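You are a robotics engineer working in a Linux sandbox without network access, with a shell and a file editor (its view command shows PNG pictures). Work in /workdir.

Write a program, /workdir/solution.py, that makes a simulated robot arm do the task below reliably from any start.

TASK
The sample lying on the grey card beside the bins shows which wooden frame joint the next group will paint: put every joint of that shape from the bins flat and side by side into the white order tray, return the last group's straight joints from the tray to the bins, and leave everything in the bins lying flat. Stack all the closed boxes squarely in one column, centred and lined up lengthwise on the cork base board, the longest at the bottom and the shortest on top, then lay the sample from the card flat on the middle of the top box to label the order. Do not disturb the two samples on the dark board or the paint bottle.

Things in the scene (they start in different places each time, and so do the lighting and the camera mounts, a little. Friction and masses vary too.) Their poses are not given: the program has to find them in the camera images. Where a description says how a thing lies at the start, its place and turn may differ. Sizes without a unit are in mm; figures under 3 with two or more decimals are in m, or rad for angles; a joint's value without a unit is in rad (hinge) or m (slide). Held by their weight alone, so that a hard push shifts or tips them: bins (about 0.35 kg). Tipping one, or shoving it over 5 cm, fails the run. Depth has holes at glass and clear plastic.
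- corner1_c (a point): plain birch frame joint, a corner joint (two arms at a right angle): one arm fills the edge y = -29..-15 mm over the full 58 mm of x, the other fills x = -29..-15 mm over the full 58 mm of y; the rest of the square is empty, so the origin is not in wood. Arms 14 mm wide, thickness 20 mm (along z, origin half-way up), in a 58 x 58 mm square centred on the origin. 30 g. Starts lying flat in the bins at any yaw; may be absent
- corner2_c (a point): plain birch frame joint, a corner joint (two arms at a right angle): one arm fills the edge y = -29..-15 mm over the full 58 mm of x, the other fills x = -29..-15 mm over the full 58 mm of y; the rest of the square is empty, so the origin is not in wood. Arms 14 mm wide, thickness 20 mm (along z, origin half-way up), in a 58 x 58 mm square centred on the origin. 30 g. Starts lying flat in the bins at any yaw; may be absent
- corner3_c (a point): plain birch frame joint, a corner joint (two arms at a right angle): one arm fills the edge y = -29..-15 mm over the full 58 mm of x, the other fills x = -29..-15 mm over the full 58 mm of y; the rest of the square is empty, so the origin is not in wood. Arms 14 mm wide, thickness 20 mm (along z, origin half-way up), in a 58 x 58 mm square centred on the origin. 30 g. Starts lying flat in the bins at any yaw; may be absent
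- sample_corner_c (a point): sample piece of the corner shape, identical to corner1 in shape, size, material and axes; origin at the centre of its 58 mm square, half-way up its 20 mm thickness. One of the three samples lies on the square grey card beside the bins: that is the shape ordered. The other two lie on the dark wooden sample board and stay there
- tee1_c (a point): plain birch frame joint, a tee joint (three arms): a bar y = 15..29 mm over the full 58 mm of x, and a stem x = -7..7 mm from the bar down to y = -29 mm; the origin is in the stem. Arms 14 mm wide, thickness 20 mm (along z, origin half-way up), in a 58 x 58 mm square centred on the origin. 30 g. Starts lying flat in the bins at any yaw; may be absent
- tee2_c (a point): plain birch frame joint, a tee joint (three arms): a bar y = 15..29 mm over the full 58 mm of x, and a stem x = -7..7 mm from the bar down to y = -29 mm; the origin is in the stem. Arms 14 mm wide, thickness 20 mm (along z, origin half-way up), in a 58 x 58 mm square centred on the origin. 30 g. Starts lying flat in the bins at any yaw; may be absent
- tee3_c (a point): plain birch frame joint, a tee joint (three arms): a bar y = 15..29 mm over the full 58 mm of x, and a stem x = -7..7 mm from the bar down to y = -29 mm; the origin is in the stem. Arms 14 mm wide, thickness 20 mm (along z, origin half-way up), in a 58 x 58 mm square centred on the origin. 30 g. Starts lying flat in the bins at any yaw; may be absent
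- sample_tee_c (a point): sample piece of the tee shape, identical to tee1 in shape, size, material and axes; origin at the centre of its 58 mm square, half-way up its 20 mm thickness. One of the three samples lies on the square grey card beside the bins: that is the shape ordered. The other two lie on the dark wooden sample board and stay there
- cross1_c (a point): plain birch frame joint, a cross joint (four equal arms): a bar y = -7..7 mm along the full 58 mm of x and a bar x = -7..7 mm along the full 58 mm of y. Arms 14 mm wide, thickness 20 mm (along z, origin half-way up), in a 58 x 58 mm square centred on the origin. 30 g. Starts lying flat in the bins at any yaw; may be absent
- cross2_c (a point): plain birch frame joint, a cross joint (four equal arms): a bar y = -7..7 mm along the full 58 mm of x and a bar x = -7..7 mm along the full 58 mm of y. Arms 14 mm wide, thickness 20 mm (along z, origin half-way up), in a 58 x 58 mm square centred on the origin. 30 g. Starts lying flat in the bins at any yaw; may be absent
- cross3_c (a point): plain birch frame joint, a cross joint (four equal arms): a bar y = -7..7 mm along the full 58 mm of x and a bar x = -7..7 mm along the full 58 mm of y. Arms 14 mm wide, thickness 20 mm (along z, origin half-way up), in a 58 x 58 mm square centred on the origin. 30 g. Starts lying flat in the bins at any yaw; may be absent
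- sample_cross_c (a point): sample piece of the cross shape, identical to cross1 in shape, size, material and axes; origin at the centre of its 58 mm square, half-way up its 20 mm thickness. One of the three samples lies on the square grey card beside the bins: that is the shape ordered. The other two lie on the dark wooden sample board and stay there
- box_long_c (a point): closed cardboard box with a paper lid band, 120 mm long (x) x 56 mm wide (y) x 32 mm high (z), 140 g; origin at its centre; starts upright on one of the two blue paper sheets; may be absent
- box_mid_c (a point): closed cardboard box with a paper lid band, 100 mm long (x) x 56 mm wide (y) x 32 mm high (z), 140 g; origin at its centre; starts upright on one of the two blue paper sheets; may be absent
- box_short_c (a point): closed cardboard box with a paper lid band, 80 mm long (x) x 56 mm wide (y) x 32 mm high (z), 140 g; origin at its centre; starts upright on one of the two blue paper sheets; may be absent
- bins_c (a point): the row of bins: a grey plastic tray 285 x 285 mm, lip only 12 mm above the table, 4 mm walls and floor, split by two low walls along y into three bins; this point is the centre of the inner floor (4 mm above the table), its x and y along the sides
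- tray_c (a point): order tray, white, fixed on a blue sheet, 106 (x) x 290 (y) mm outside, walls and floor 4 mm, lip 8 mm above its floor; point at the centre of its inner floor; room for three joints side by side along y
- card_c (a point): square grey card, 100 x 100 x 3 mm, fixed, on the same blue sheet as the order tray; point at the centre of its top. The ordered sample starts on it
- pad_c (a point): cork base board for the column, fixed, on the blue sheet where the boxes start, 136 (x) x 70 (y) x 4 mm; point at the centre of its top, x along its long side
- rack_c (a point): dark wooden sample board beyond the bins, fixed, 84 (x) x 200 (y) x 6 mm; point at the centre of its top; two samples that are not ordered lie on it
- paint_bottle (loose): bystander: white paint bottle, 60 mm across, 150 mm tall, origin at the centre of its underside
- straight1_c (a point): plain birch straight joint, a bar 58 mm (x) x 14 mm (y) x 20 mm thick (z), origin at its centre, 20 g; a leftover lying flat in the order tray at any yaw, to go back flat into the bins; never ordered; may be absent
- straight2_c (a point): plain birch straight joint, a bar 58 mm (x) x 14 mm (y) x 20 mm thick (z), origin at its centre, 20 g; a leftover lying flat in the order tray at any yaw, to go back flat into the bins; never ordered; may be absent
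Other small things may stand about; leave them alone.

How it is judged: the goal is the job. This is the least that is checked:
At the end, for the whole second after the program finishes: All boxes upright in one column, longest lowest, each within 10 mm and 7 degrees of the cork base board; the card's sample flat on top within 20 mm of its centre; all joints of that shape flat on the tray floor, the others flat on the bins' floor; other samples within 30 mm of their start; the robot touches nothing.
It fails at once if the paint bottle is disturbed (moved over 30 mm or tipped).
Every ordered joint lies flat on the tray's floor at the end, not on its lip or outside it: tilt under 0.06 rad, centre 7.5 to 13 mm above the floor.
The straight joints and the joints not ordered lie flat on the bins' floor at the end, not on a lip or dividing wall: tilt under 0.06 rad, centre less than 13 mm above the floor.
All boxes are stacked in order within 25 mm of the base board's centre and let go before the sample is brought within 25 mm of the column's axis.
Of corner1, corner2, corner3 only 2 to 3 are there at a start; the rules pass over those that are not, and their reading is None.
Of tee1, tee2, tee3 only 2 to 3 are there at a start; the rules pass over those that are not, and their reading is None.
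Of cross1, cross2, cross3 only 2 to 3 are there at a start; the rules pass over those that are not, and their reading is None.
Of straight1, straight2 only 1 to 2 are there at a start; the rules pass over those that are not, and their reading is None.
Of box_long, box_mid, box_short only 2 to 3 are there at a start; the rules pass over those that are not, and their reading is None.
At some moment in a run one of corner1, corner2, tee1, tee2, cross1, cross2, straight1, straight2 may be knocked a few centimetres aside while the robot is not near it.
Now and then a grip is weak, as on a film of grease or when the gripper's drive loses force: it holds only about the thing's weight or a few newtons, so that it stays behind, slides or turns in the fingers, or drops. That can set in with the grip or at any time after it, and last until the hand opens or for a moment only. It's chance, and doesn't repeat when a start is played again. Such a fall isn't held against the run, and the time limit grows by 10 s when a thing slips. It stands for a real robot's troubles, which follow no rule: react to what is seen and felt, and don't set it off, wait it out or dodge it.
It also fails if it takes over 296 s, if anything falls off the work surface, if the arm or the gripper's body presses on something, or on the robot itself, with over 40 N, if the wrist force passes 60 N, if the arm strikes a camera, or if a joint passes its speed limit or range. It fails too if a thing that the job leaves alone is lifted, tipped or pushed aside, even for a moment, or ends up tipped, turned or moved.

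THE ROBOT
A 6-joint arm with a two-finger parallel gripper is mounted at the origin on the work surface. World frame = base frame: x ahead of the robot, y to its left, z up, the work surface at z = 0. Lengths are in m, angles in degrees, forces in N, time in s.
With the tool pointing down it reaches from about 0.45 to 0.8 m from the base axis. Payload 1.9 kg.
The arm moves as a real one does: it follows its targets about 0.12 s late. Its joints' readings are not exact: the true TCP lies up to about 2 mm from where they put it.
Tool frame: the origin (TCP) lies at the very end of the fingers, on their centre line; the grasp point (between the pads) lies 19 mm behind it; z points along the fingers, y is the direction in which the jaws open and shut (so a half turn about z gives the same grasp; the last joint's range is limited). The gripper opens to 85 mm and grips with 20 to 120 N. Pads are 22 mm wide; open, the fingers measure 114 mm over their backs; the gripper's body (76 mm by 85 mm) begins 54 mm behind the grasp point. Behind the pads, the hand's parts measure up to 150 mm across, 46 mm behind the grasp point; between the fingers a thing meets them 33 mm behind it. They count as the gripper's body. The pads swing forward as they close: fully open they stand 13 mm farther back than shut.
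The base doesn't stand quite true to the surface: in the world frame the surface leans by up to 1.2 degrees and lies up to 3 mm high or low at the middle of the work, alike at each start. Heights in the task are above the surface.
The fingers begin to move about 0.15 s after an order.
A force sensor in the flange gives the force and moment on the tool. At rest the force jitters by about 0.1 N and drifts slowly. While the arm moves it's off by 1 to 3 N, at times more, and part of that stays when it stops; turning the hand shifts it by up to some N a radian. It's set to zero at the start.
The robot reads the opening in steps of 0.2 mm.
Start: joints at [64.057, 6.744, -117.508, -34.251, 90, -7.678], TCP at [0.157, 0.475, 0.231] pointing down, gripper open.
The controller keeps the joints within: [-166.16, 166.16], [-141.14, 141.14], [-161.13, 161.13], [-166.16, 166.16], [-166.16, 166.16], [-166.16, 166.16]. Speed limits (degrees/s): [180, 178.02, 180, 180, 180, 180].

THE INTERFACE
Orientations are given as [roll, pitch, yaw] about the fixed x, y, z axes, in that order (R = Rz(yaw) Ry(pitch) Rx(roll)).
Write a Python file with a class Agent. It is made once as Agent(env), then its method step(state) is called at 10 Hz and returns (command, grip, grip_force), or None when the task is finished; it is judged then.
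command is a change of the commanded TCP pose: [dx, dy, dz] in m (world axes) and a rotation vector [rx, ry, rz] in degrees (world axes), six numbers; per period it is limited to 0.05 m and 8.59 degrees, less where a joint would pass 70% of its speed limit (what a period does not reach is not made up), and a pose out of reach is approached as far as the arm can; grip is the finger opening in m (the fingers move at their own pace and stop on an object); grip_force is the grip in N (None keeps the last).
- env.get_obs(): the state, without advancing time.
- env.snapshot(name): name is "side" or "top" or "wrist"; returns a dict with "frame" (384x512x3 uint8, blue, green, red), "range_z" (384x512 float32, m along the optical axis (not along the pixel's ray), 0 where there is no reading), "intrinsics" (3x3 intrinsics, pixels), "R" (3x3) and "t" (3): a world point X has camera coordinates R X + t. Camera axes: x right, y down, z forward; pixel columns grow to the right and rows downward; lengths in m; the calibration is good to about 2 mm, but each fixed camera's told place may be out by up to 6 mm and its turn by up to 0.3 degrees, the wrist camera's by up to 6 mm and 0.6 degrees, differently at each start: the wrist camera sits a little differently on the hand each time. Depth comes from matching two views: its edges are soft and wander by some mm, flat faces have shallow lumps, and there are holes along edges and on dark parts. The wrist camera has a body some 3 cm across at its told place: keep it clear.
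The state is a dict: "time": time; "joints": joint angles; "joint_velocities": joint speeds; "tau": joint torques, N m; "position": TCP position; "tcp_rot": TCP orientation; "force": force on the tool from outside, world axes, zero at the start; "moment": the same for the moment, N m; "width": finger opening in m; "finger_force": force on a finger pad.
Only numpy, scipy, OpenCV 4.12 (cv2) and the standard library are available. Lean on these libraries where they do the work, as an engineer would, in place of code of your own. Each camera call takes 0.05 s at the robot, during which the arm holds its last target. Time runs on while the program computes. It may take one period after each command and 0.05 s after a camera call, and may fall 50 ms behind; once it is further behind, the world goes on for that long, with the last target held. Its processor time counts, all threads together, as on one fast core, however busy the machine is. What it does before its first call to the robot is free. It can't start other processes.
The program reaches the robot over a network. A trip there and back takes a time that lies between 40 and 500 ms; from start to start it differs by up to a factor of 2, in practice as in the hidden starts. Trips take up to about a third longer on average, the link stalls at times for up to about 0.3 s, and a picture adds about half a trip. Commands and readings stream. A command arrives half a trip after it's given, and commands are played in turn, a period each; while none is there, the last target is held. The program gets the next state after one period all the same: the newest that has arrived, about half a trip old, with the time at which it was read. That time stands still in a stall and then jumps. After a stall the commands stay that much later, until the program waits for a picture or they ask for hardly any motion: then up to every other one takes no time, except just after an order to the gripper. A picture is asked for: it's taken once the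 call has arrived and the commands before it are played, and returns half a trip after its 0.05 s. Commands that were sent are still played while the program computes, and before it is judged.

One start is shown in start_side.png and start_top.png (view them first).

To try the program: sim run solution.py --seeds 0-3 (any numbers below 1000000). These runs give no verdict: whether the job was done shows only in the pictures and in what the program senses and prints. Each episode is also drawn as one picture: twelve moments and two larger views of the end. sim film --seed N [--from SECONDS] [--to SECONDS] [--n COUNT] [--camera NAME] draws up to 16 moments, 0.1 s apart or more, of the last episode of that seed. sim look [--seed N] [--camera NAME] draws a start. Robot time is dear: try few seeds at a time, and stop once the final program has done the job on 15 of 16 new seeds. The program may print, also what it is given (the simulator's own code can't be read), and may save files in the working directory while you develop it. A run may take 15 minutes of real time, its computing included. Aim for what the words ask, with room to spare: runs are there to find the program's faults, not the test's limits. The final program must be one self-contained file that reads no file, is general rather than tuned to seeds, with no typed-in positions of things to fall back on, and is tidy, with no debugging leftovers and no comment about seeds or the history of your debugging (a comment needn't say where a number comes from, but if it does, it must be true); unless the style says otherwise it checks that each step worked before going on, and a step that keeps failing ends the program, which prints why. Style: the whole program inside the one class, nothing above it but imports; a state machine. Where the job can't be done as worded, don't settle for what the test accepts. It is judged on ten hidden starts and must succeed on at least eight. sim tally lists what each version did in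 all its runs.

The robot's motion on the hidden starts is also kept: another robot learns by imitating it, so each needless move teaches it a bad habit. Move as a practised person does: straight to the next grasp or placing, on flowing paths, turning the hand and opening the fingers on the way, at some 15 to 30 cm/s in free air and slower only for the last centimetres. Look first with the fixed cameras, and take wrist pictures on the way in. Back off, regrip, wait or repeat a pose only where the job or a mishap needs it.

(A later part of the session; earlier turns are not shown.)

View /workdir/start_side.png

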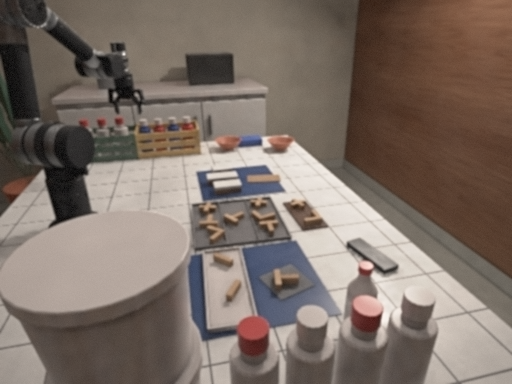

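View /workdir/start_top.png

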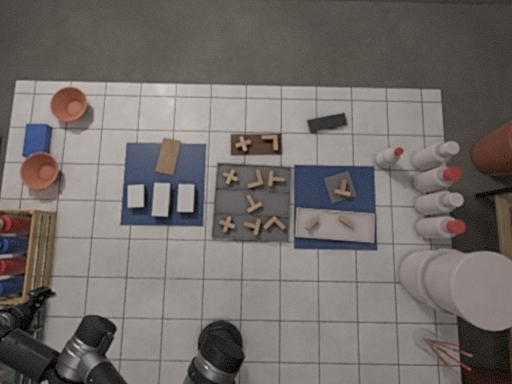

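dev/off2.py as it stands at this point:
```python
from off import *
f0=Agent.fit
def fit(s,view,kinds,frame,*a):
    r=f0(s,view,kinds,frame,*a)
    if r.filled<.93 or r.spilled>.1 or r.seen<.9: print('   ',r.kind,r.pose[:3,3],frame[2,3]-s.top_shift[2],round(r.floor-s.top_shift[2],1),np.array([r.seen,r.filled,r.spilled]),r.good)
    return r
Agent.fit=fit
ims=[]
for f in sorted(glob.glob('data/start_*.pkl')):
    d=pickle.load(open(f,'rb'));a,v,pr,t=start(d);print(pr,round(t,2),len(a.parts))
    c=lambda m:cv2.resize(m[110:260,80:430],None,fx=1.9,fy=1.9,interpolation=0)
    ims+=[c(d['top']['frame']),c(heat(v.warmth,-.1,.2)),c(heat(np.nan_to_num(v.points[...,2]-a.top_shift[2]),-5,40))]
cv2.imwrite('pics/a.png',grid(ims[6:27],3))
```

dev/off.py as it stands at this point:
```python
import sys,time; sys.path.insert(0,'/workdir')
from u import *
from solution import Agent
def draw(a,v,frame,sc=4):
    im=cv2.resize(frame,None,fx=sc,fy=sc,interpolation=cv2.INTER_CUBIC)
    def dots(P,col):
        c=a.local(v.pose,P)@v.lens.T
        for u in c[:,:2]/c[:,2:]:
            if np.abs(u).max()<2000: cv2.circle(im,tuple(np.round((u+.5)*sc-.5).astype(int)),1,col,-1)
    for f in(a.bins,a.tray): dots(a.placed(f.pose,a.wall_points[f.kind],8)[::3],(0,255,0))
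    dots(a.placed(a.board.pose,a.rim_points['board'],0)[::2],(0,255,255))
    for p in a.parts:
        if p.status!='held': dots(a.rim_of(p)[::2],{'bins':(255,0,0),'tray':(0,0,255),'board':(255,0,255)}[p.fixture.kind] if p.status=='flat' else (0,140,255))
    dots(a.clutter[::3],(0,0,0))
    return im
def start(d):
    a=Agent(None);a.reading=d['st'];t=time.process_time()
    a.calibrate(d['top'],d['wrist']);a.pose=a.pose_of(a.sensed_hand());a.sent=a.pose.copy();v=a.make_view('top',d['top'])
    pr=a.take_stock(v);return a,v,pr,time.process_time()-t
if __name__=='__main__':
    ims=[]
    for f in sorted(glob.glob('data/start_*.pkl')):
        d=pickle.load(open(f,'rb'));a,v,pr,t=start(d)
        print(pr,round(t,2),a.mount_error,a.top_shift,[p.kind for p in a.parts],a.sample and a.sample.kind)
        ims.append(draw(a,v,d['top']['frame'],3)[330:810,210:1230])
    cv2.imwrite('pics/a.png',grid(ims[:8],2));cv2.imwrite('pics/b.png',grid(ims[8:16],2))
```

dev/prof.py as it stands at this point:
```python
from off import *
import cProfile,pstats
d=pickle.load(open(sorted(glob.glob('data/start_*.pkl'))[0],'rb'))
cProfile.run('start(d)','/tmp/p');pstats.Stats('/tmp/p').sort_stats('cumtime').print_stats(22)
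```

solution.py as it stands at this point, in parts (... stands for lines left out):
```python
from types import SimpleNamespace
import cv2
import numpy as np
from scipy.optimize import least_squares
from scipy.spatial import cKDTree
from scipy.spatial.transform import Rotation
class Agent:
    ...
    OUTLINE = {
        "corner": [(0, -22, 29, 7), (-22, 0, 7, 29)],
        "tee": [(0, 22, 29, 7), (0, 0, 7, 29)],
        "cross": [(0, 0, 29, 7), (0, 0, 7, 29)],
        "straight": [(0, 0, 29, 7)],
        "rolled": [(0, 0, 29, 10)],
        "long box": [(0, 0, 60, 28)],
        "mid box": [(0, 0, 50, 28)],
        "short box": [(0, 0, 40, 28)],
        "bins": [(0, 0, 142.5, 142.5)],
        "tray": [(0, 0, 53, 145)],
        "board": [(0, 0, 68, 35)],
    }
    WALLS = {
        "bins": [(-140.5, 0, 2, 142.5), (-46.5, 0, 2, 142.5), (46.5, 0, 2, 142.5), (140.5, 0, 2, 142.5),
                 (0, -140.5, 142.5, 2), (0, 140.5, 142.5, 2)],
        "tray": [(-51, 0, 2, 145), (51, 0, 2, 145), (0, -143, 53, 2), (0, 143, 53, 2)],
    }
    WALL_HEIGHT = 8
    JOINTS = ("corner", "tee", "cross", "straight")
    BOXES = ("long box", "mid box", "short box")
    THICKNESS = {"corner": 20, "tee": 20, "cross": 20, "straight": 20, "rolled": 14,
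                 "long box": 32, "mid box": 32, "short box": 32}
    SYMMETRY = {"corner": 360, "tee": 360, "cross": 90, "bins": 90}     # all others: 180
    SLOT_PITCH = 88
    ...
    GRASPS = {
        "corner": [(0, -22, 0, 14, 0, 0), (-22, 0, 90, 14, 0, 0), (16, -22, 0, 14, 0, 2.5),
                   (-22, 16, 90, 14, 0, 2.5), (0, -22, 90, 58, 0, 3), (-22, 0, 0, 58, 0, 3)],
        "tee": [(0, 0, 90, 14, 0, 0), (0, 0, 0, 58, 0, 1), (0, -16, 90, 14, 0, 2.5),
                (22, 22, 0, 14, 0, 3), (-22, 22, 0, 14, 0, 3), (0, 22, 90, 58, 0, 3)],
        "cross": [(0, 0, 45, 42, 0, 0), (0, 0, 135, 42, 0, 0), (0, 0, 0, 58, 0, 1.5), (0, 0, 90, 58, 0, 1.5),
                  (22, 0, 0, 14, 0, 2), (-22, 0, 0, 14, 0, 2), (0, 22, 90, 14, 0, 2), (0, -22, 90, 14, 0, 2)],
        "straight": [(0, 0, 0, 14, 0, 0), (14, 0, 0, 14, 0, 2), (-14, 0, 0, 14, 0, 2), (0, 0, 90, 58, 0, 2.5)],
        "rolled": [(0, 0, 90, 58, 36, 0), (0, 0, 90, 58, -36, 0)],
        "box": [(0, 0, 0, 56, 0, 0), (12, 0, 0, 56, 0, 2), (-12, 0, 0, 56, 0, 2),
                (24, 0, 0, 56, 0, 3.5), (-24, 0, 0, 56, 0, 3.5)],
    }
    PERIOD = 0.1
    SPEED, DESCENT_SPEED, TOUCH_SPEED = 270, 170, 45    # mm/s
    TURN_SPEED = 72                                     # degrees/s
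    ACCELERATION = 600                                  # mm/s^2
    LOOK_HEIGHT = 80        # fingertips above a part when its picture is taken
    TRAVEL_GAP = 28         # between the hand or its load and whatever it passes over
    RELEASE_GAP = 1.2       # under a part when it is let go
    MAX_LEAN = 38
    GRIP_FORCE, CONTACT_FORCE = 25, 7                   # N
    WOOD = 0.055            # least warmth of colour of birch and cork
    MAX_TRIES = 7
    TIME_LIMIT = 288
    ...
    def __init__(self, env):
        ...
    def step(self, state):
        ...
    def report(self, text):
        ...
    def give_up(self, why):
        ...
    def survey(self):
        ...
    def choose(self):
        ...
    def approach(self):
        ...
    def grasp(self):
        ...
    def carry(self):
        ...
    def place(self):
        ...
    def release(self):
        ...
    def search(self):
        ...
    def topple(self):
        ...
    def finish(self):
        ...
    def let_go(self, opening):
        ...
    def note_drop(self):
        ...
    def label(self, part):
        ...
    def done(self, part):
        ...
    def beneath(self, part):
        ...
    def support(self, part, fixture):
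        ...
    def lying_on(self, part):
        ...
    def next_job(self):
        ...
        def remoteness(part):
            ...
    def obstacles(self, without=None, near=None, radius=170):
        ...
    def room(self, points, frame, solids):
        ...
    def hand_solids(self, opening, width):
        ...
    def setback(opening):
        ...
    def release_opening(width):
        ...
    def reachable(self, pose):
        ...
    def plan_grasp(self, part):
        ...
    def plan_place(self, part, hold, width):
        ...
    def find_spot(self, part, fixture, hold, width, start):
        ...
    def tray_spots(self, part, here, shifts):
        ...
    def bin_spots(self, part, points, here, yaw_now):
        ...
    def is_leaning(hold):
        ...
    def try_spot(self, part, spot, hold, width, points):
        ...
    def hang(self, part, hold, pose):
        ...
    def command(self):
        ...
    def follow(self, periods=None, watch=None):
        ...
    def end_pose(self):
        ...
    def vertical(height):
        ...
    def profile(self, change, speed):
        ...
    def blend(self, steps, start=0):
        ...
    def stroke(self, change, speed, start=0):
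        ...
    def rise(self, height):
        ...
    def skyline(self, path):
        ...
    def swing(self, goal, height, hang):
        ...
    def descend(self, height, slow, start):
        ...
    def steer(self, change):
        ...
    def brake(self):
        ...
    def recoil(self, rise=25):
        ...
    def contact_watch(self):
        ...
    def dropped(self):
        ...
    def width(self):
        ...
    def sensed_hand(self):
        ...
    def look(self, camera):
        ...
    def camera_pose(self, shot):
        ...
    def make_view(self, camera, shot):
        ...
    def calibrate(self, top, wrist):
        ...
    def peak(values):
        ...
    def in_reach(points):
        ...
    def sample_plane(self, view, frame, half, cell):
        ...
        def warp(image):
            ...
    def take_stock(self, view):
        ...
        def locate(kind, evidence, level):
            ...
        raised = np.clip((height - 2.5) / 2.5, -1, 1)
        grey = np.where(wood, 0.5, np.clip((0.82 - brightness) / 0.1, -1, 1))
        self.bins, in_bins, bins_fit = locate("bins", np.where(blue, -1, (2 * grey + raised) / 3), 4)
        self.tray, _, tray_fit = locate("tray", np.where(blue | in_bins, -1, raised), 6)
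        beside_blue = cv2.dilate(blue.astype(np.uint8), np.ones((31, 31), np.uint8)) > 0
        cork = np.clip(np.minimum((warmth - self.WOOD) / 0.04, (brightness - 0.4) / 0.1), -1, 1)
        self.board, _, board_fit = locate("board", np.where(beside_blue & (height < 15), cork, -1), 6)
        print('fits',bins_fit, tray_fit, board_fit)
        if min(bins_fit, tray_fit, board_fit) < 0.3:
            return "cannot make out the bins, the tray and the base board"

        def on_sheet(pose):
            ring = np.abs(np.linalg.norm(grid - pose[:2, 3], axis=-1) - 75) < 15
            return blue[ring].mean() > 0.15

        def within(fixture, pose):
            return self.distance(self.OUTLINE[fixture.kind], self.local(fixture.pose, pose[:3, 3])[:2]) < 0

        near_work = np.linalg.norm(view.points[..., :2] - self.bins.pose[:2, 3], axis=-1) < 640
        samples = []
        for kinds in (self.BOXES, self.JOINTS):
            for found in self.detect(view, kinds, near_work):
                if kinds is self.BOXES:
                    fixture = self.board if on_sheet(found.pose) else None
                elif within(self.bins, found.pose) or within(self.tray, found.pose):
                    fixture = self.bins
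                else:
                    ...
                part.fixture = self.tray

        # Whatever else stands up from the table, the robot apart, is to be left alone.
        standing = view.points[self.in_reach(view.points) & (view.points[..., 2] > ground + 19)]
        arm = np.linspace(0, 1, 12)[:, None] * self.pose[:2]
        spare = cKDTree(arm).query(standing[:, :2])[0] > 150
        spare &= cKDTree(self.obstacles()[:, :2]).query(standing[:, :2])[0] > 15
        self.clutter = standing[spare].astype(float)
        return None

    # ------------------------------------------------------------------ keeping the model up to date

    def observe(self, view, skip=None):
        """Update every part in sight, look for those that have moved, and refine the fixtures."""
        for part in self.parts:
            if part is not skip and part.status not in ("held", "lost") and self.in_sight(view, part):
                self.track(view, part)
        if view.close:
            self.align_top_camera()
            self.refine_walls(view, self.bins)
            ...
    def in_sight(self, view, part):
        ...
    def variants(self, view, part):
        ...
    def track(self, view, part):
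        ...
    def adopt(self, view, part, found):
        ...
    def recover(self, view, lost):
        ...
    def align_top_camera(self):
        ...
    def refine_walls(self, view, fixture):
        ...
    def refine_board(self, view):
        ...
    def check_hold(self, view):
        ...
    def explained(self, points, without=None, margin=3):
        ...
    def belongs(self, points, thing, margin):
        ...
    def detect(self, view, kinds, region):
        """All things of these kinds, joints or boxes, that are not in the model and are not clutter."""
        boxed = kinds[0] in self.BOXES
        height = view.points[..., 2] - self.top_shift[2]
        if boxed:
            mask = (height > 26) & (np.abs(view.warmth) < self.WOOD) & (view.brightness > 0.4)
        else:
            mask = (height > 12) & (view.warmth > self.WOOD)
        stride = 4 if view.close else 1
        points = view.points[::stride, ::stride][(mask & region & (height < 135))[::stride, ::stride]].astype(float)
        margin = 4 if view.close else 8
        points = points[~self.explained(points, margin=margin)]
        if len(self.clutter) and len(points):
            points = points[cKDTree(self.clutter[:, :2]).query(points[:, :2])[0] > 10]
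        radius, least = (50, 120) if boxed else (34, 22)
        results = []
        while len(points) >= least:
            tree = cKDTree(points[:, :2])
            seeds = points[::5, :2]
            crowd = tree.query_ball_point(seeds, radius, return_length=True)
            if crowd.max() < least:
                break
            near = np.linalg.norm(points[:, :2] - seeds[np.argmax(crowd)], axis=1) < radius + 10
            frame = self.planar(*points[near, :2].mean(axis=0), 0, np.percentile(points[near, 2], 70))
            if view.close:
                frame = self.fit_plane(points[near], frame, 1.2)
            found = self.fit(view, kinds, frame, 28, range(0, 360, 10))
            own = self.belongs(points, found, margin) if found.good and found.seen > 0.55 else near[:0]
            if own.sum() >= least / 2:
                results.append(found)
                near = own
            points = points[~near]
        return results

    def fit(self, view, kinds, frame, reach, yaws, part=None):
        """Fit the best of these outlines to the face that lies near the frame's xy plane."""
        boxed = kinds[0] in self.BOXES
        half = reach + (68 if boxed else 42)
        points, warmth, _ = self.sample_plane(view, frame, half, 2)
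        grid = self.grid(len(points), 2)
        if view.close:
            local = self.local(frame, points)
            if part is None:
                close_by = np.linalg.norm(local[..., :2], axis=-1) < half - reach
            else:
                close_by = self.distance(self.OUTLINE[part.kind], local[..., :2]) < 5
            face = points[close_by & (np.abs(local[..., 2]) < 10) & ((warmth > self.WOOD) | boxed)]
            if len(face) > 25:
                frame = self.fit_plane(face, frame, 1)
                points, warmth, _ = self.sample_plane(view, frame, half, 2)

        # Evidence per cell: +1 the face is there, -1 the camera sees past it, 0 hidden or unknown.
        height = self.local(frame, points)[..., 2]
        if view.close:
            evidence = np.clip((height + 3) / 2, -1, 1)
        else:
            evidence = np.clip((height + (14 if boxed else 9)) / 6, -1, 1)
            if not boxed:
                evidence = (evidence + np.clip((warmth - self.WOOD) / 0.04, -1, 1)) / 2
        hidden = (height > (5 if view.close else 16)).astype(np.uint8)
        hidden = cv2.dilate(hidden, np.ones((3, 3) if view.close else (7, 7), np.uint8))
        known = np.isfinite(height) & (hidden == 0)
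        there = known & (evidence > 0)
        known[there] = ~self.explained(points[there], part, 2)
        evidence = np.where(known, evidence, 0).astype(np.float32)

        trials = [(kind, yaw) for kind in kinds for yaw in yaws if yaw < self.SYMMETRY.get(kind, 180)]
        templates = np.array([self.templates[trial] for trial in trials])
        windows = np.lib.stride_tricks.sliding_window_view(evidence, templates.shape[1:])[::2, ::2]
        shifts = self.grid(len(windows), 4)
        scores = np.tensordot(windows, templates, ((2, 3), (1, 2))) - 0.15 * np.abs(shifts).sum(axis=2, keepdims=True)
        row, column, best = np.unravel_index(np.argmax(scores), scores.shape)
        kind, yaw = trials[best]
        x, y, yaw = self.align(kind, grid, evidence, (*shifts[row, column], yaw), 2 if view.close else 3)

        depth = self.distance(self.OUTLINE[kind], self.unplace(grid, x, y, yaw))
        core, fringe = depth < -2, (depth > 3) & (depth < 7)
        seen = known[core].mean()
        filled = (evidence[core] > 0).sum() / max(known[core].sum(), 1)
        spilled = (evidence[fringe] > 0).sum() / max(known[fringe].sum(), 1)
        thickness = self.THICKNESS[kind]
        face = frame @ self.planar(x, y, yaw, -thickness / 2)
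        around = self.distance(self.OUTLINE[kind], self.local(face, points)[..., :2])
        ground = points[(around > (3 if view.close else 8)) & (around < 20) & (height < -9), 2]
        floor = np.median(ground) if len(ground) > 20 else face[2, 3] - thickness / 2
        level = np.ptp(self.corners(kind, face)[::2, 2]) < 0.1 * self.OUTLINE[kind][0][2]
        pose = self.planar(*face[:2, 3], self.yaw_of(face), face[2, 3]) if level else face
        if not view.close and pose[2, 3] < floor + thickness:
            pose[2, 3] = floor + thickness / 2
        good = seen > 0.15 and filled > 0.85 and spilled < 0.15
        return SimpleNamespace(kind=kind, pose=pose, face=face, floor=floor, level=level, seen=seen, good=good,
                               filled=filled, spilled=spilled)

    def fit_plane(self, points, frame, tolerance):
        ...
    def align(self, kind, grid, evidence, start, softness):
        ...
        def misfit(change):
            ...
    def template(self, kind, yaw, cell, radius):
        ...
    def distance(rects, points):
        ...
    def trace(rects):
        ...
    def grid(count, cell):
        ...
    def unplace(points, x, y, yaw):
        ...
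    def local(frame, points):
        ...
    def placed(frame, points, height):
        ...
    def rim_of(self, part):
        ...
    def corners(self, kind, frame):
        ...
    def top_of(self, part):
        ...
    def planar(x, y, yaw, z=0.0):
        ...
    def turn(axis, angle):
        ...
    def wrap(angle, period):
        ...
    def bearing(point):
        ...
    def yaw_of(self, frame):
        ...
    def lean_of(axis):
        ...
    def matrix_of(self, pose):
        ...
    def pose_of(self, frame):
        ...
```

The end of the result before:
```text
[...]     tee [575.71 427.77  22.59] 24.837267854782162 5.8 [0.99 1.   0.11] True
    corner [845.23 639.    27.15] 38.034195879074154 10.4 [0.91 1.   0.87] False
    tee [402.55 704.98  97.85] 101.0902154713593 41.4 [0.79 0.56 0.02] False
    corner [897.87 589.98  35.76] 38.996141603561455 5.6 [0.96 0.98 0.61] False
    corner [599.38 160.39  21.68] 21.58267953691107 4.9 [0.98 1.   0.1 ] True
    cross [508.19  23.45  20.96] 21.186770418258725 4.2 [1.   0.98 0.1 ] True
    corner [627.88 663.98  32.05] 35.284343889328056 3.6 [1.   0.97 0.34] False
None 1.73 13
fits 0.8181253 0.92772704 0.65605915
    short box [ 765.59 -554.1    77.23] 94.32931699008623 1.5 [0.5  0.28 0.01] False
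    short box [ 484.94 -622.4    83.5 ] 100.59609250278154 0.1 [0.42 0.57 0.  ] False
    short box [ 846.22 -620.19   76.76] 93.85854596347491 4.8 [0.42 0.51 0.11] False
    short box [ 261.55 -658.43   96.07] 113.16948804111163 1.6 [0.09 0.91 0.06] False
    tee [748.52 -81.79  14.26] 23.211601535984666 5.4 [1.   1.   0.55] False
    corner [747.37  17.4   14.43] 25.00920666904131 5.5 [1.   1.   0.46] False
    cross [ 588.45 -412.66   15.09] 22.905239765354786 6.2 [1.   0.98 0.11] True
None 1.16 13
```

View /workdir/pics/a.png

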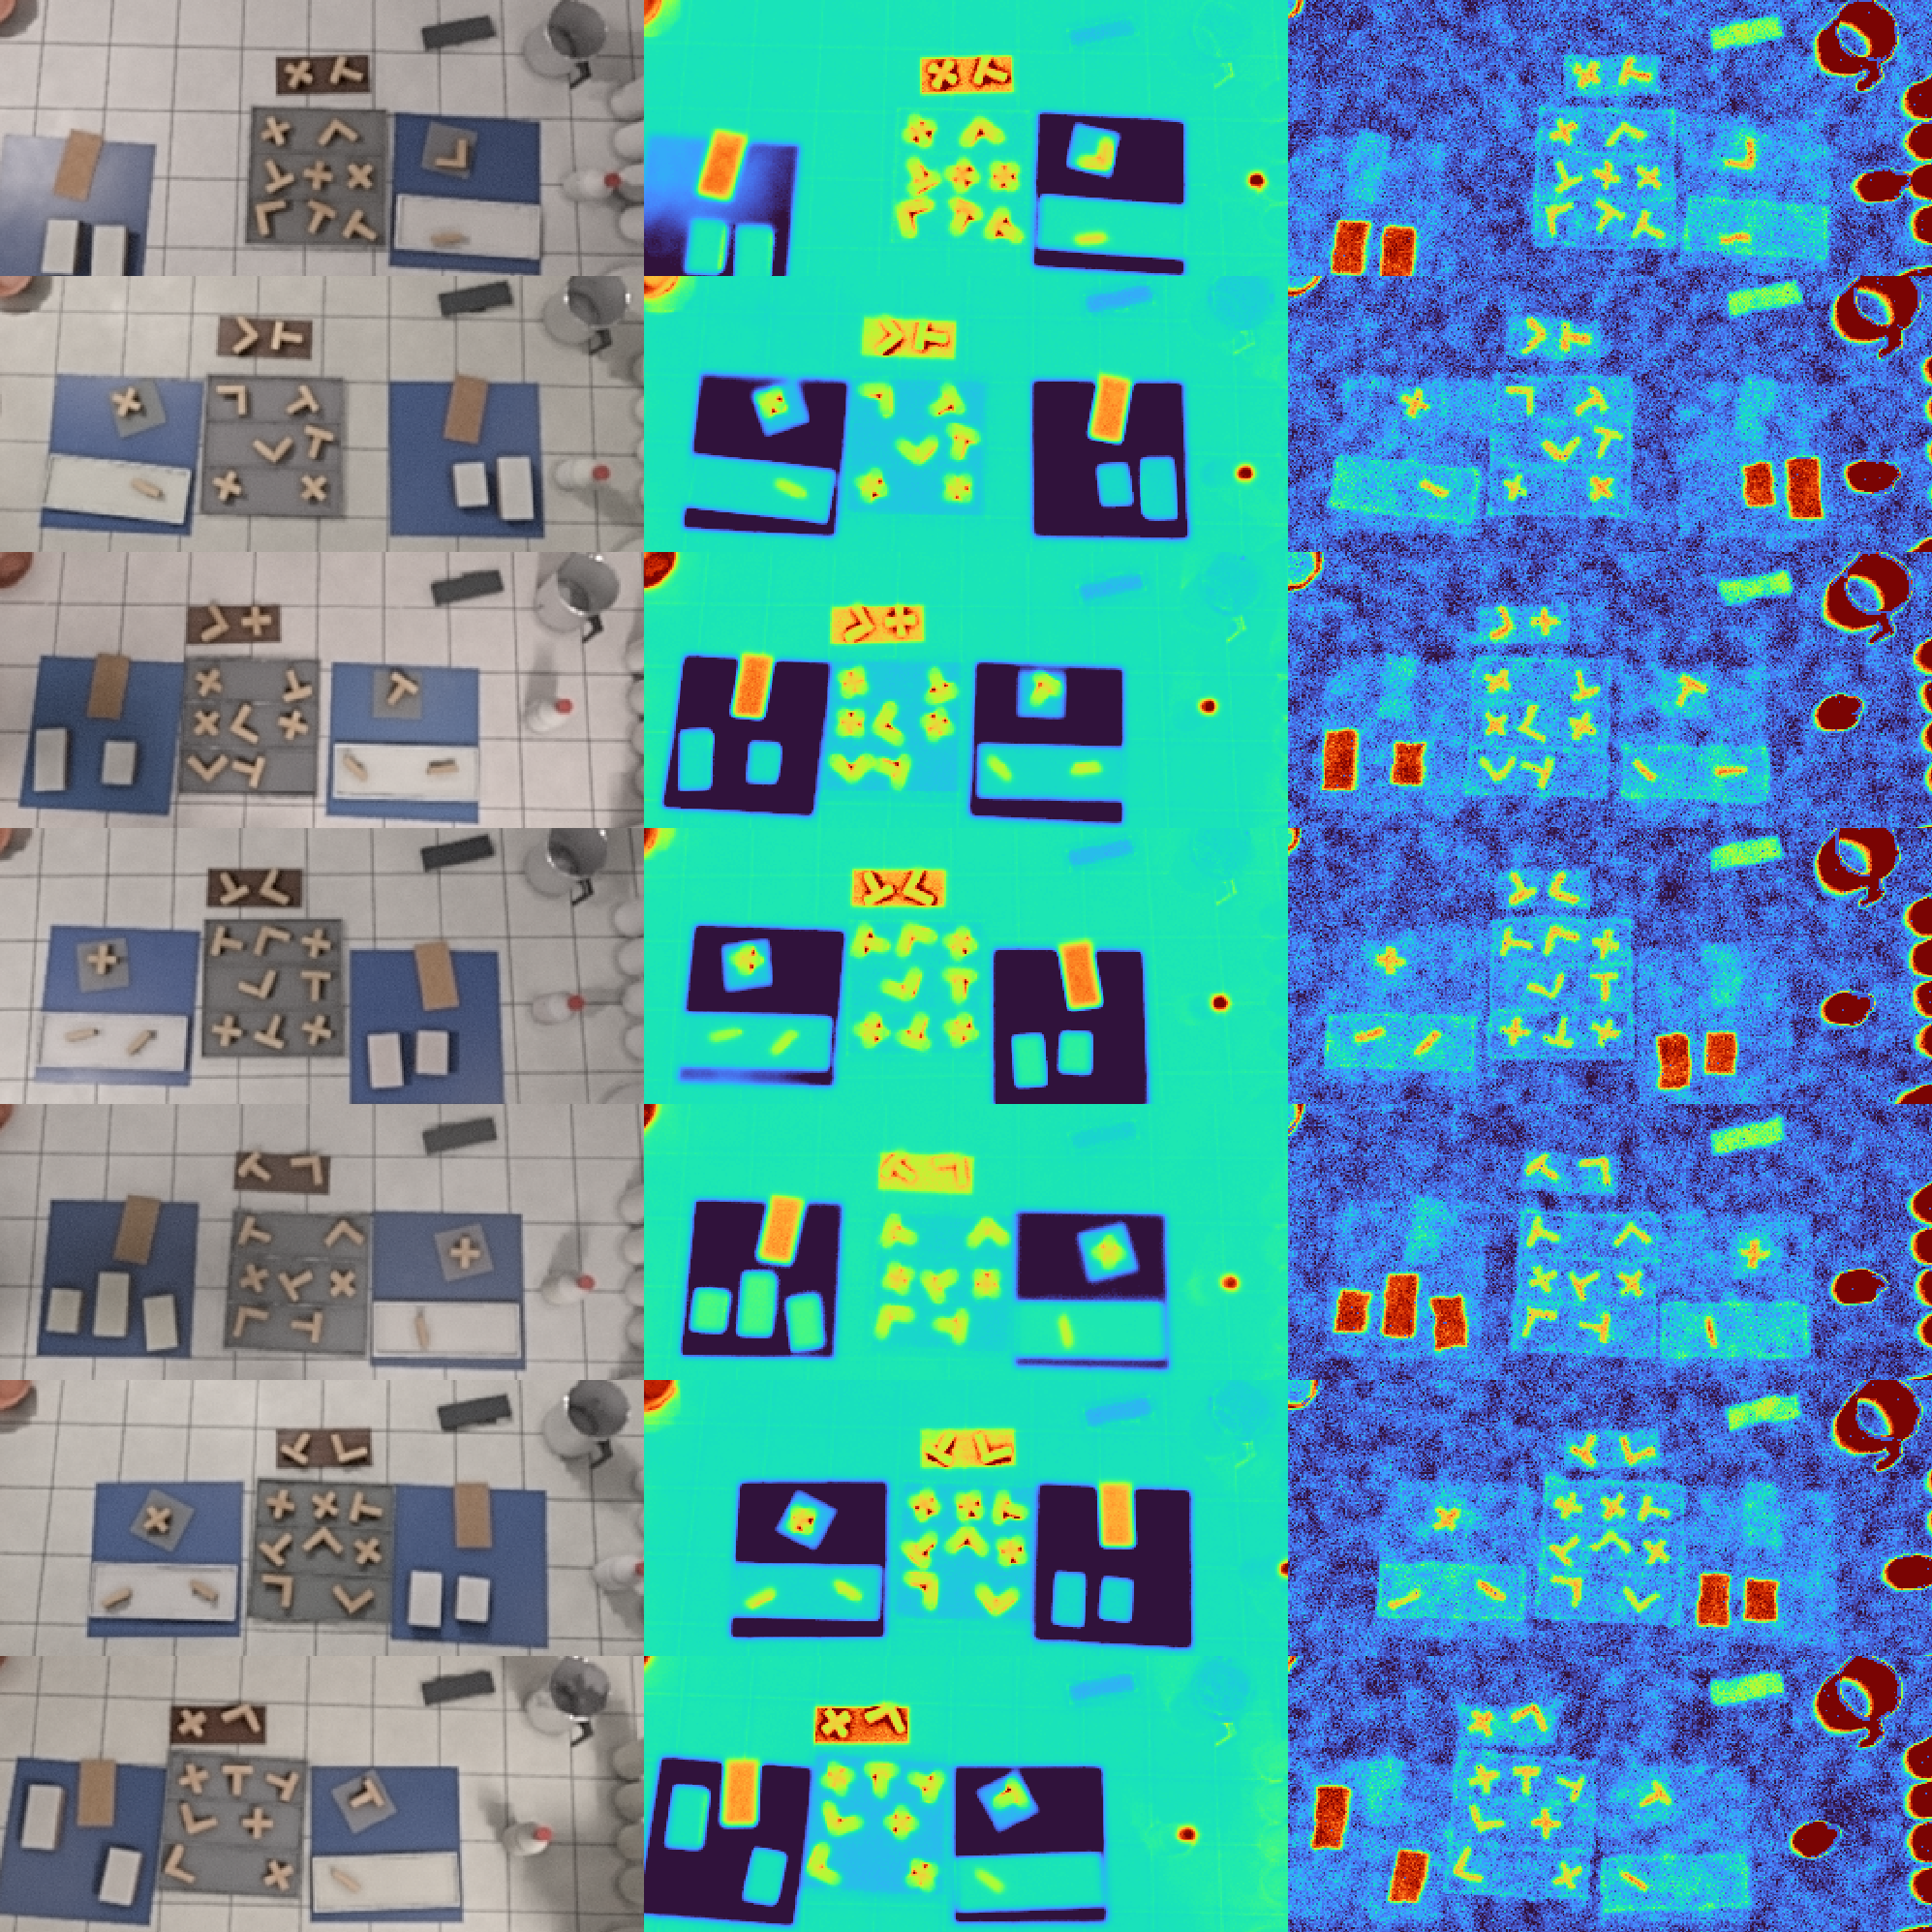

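```bash
cd /workdir; export OMP_NUM_THREADS=1 OPENBLAS_NUM_THREADS=1; cat > dev/ed.py <<'E'
s=open('/workdir/solution.py').read()
def rep(a,b,n=1):
    global s
    assert s.count(a)==n,(s.count(a),a)
    s=s.replace(a,b)
def cut(a,b,new=''):
    global s
    assert s.count(a)==1,(s.count(a),a)
    i=s.index(a);j=s.index(b,i);s=s[:i]+new+s[j:]
def save(): open('/workdir/solution.py','w').write(s)
E
cat > /tmp/e.py <<'E'
exec(open('/workdir/dev/ed.py').read())
rep("        print('fits',bins_fit, tray_fit, board_fit)\n","")
rep("points, warmth, _ = self.sample_plane(view, frame, half, 2)\n        grid","points, warmth, brightness = self.sample_plane(view, frame, half, 2)\n        grid")
rep("points, warmth, _ = self.sample_plane(view, frame, half, 2)","points = self.sample_plane(view, frame, half, 2)[0]")
rep('''            evidence = np.clip((height + (14 if boxed else 9)) / 6, -1, 1)
            if not boxed:
                evidence = (evidence + np.clip((warmth - self.WOOD) / 0.04, -1, 1)) / 2
''','''            evidence = np.clip((height + (14 if boxed else 8)) / 5, -1, 1)
            light, dark = brightness[(evidence > 0.5) & (warmth > 0.02)], brightness[evidence < -0.5]
            if not boxed and min(len(light), len(dark)) > 50 and np.median(light) > 1.2 * np.median(dark):
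                light, dark = np.median(light), np.median(dark)
                tone = np.minimum((2 * brightness - light - dark) / (0.6 * (light - dark)), (warmth - 0.02) / 0.02)
                evidence = (evidence + np.clip(tone, -1, 1)) / 2
''')
rep("mask = (height > 12) & (view.warmth > self.WOOD)","mask = (height > 12) & (view.warmth > (self.WOOD if view.close else 0.025))")
rep("good = seen > 0.15 and filled > 0.85 and spilled < 0.15","good = seen > 0.15 and filled > (0.85 if view.close else 0.75) and spilled < (0.15 if view.close else 0.3)")
cut("        near_work = np","        samples = []",'''        # Parts start in the bins or on the blue sheets.
        region = cv2.dilate((view.warmth < -0.04).astype(np.uint8), np.ones((25, 25), np.uint8)) > 0
        region |= self.distance(self.OUTLINE["bins"], self.unplace(view.points[..., :2], *self.bins.pose[:2, 3],
                                                                   self.yaw_of(self.bins.pose))) < 5
        region &= self.in_reach(view.points) & (view.points[..., 2] < ground + 45)
''')
rep("self.detect(view, kinds, near_work)","self.detect(view, kinds, region)")
rep('''        self.clutter = standing[spare].astype(float)
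        return None''','''        self.clutter = standing[spare].astype(float)
        for fixture in (self.bins, self.tray):
            inside = self.distance(self.OUTLINE[fixture.kind], self.local(fixture.pose, self.clutter)[:, :2])
            if (inside < -8).sum() > 12:
                return f"something in the {fixture.kind} is not recognised"
            self.clutter = self.clutter[inside > 8]
        return None''')
save()
E
python3 /tmp/e.py; python3 dev/off2.py; python3 dev/off.py >/dev/null;python3 dev/prof.py | cut -c1-130
```

View /workdir/pics/b.png

```text
    cross [ 433.44 -187.21   13.88] 21.048816234963688 4.5 [0.89 1.   0.  ] True
    cross [276.57 696.75  25.81] 39.85899346579865 16.4 [0.19 1.   0.03] True
    cross [398.71 698.3   23.12] 38.713687832253726 13.7 [0.32 1.   0.05] True
    tee [184.15 715.24  20.67] 36.16595681418732 11.2 [0.13 1.   0.03] False
None 1.64 12
    corner [289.3  709.32  15.71] 38.2035258829971 12.4 [0.12 0.45 0.  ] False
    corner [338.93 715.86  23.49] 35.68351741436916 20.1 [0.14 0.31 0.  ] False
    corner [158.34 714.33  18.96] 35.614705234803736 15.6 [0. 0. 0.] False
None 1.59 12
    tee [281.3  716.57  18.86] 36.48864878674949 13.0 [0.33 0.98 0.  ] True
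    corner [167.58 710.71  21.37] 34.48751658460105 15.5 [0.07 0.35 0.  ] False
    cross [408.48 692.16  17.6 ] 38.16734217664207 11.7 [0.33 1.   0.04] True
None 1.87 12
    straight [269.69 699.19  21.95] 38.03937096722675 17.6 [0.19 0.04 0.  ] False
    tee [279.94 806.78  15.11] 30.805704356508976 10.8 [0.08 0.95 0.  ] False
    corner [378.73 703.77  17.82] 35.326087428408385 13.5 [0.1  0.38 0.  ] False
    corner [182.23 696.29  23.2 ] 35.59328217633319 18.9 [0.14 1.   0.08] False
    tee [209.3  817.71  14.55] 30.24625802167011 10.2 [0.08 0.89 0.  ] False
None 1.57 10
    straight [377.88 723.17  33.8 ] 39.28667018503339 17.0 [0.3  1.   0.13] True
    cross [253.74 706.36  30.5 ] 38.91616580576093 13.7 [0.12 0.97 0.  ] False
    corner [171.76 716.96  39.49] 37.19497897714765 22.6 [0.08 0.58 0.02] False
    corner [214.98 807.81  24.58] 27.734219242040226 7.7 [0.1 1.  0. ] False
    corner [124.59 780.25  23.24] 30.373852039281438 6.4 [0.02 1.   0.16] False
None 1.54 12
    cross [271.78 698.27  31.52] 38.26241092594698 15.3 [0.38 1.   0.04] True
    corner [363.54 704.5   41.49] 40.307738684736044 25.3 [0.2  0.96 0.55] False
    tee [177.25 716.35  27.72] 40.29741153629854 11.5 [0.3  1.   0.02] True
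None 1.65 13
    corner [267.74 710.23  33.24] 40.37704567427709 19.7 [0.05 1.   0.09] False
    tee [376.71 716.83  29.53] 37.60004791731908 15.9 [0.16 0.6  0.  ] False
    tee [137.18 714.95  33.67] 39.169657750082756 20.1 [0.03 0.86 0.1 ] False
    corner [213.92 761.68  27.67] 28.3494909715183 14.1 [0. 0. 0.] False
None 1.65 12
    straight [273.09 704.66  28.56] 38.93508081987142 14.0 [0.12 0.88 0.05] False
    straight [434.12 154.25  21.15] 23.495351892259116 6.6 [0.88 1.   0.02] True
    corner [380.06 711.58  40.16] 40.606862359788416 25.6 [0.08 0.   0.  ] False
    corner [154.95 716.83  32.33] 39.03465471818685 17.7 [0.02 0.   0.  ] False
    tee [288.43 815.2   24.22] 29.626130014207362 9.6 [0.01 1.   0.  ] False
None 1.54 13
    straight [263.81 705.33  18.08] 38.47186844130056 10.2 [0.24 0.   0.  ] False
    corner [376.73 705.51  29.06] 36.93192512770192 21.2 [0.08 0.   0.  ] False
    corner [167.59 700.3   31.41] 37.7181021906902 23.6 [0. 0. 0.] False
    corner [572.8  345.5   11.16] 13.56627275724904 3.3 [1.   1.   0.89] False
None 1.52 11
    cross [270.61 696.43  28.91] 39.26547202778573 14.5 [0.17 1.   0.09] True
    corner [378.27 707.27  37.9 ] 39.88717231465096 23.4 [0.15 1.   0.45] False
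    cross [202.76 701.19  28.16] 38.40238647175545 13.7 [0.22 1.   0.02] True
    tee [294.27 814.5   22.2 ] 27.756338498122638 7.8 [0.05 1.   0.  ] False
None 1.65 12
    tee [271.34 712.75  26.88] 39.83606308202695 11.6 [0.13 0.35 0.  ] False
    tee [387.59 710.12  30.5 ] 37.206030733394144 15.2 [0.02 0.4  0.  ] False
    cross [195.43 707.76  30.15] 35.97500656347226 14.9 [0.12 1.   0.08] False
None 1.52 12
    corner [501.07  18.13  10.65] 22.21544827667166 4.2 [1.   0.79 0.17] True
    tee [254.99 704.18  22.08] 38.85232533660818 15.6 [0.07 0.   0.  ] False
    cross [384.82 691.32  18.73] 38.24935864654471 12.3 [0.29 1.   0.02] True
    corner [272.71 802.03  15.02] 28.585057155761014 8.6 [0.05 0.83 0.  ] False
    corner [144.16 709.31  22.66] 35.193279544982204 16.2 [0.09 0.   0.  ] False
    corner [112.56 796.49   9.78] 29.490960018309842 3.3 [0.02 0.   0.  ] False
    tee [200.03 818.32  13.5 ] 27.067732708129178 7.1 [0.04 0.82 0.  ] False
cannot make out the joints 1.59 14
    tee [270.66 714.73  30.63] 39.36125123796087 13.9 [0.08 0.05 0.  ] False
    corner [378.36 718.96  32.23] 38.23273713883978 15.5 [0.1  0.08 0.  ] False
    tee [139.16 739.8   28.48] 30.198272111984302 11.7 [0. 0. 0.] False
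None 1.5 13
    long box [487.16 282.37  18.92] 35.33509206027666 4.0 [0.97 0.99 0.12] True
    long box [484.56 335.45  24.6 ] 35.45215977878252 9.7 [0.95 0.78 0.66] False
    corner [303.78 709.06  31.04] 39.22779263705888 22.1 [0.21 1.   0.47] False
    tee [353.36 722.12  25.16] 40.89536923617998 16.3 [0.33 0.98 0.08] True
    tee [181.76 715.6   19.63] 36.36117047519365 10.7 [0.22 1.   0.11] True
    corner [290.1  806.14  19.67] 30.770679371067676 10.8 [0.02 1.   0.  ] False
None 1.45 12
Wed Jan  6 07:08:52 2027    /tmp/p

         138419 function calls (138264 primitive calls) in 1.968 seconds

   Ordered by: cumulative time
   List reduced from 404 to 22 due to restriction <22>

   ncalls  tottime  percall  cumtime  percall filename:lineno(function)
        1    0.000    0.000    1.968    1.968 {built-in method builtins.exec}
        1    0.000    0.000    1.968    1.968 <string>:1(<module>)
        1    0.000    0.000    1.968    1.968 /workdir/dev/off.py:16(start)
        1    0.035    0.035    1.453    1.453 /workdir/solution.py:773(take_stock)
        3    0.017    0.006    0.985    0.328 /workdir/solution.py:786(locate)
       90    0.824    0.009    0.824    0.009 {filter2D}
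        2    0.021    0.011    0.374    0.187 /workdir/solution.py:1008(detect)
       15    0.021    0.001    0.338    0.023 /workdir/solution.py:1042(fit)
      682    0.019    0.000    0.338    0.000 /workdir/solution.py:1132(template)
        1    0.003    0.003    0.329    0.329 /workdir/solution.py:84(__init__)
       18    0.005    0.000    0.275    0.015 /workdir/solution.py:1121(align)
     1153    0.185    0.000    0.185    0.000 /workdir/solution.py:1139(distance)
        1    0.021    0.021    0.173    0.173 /workdir/solution.py:720(calibrate)
      713    0.016    0.000    0.130    0.000 /workdir/solution.py:1159(grid)
        3    0.047    0.016    0.123    0.041 /workdir/solution.py:700(make_view)
     1109    0.111    0.000    0.115    0.000 /workdir/solution.py:1164(unplace)
```

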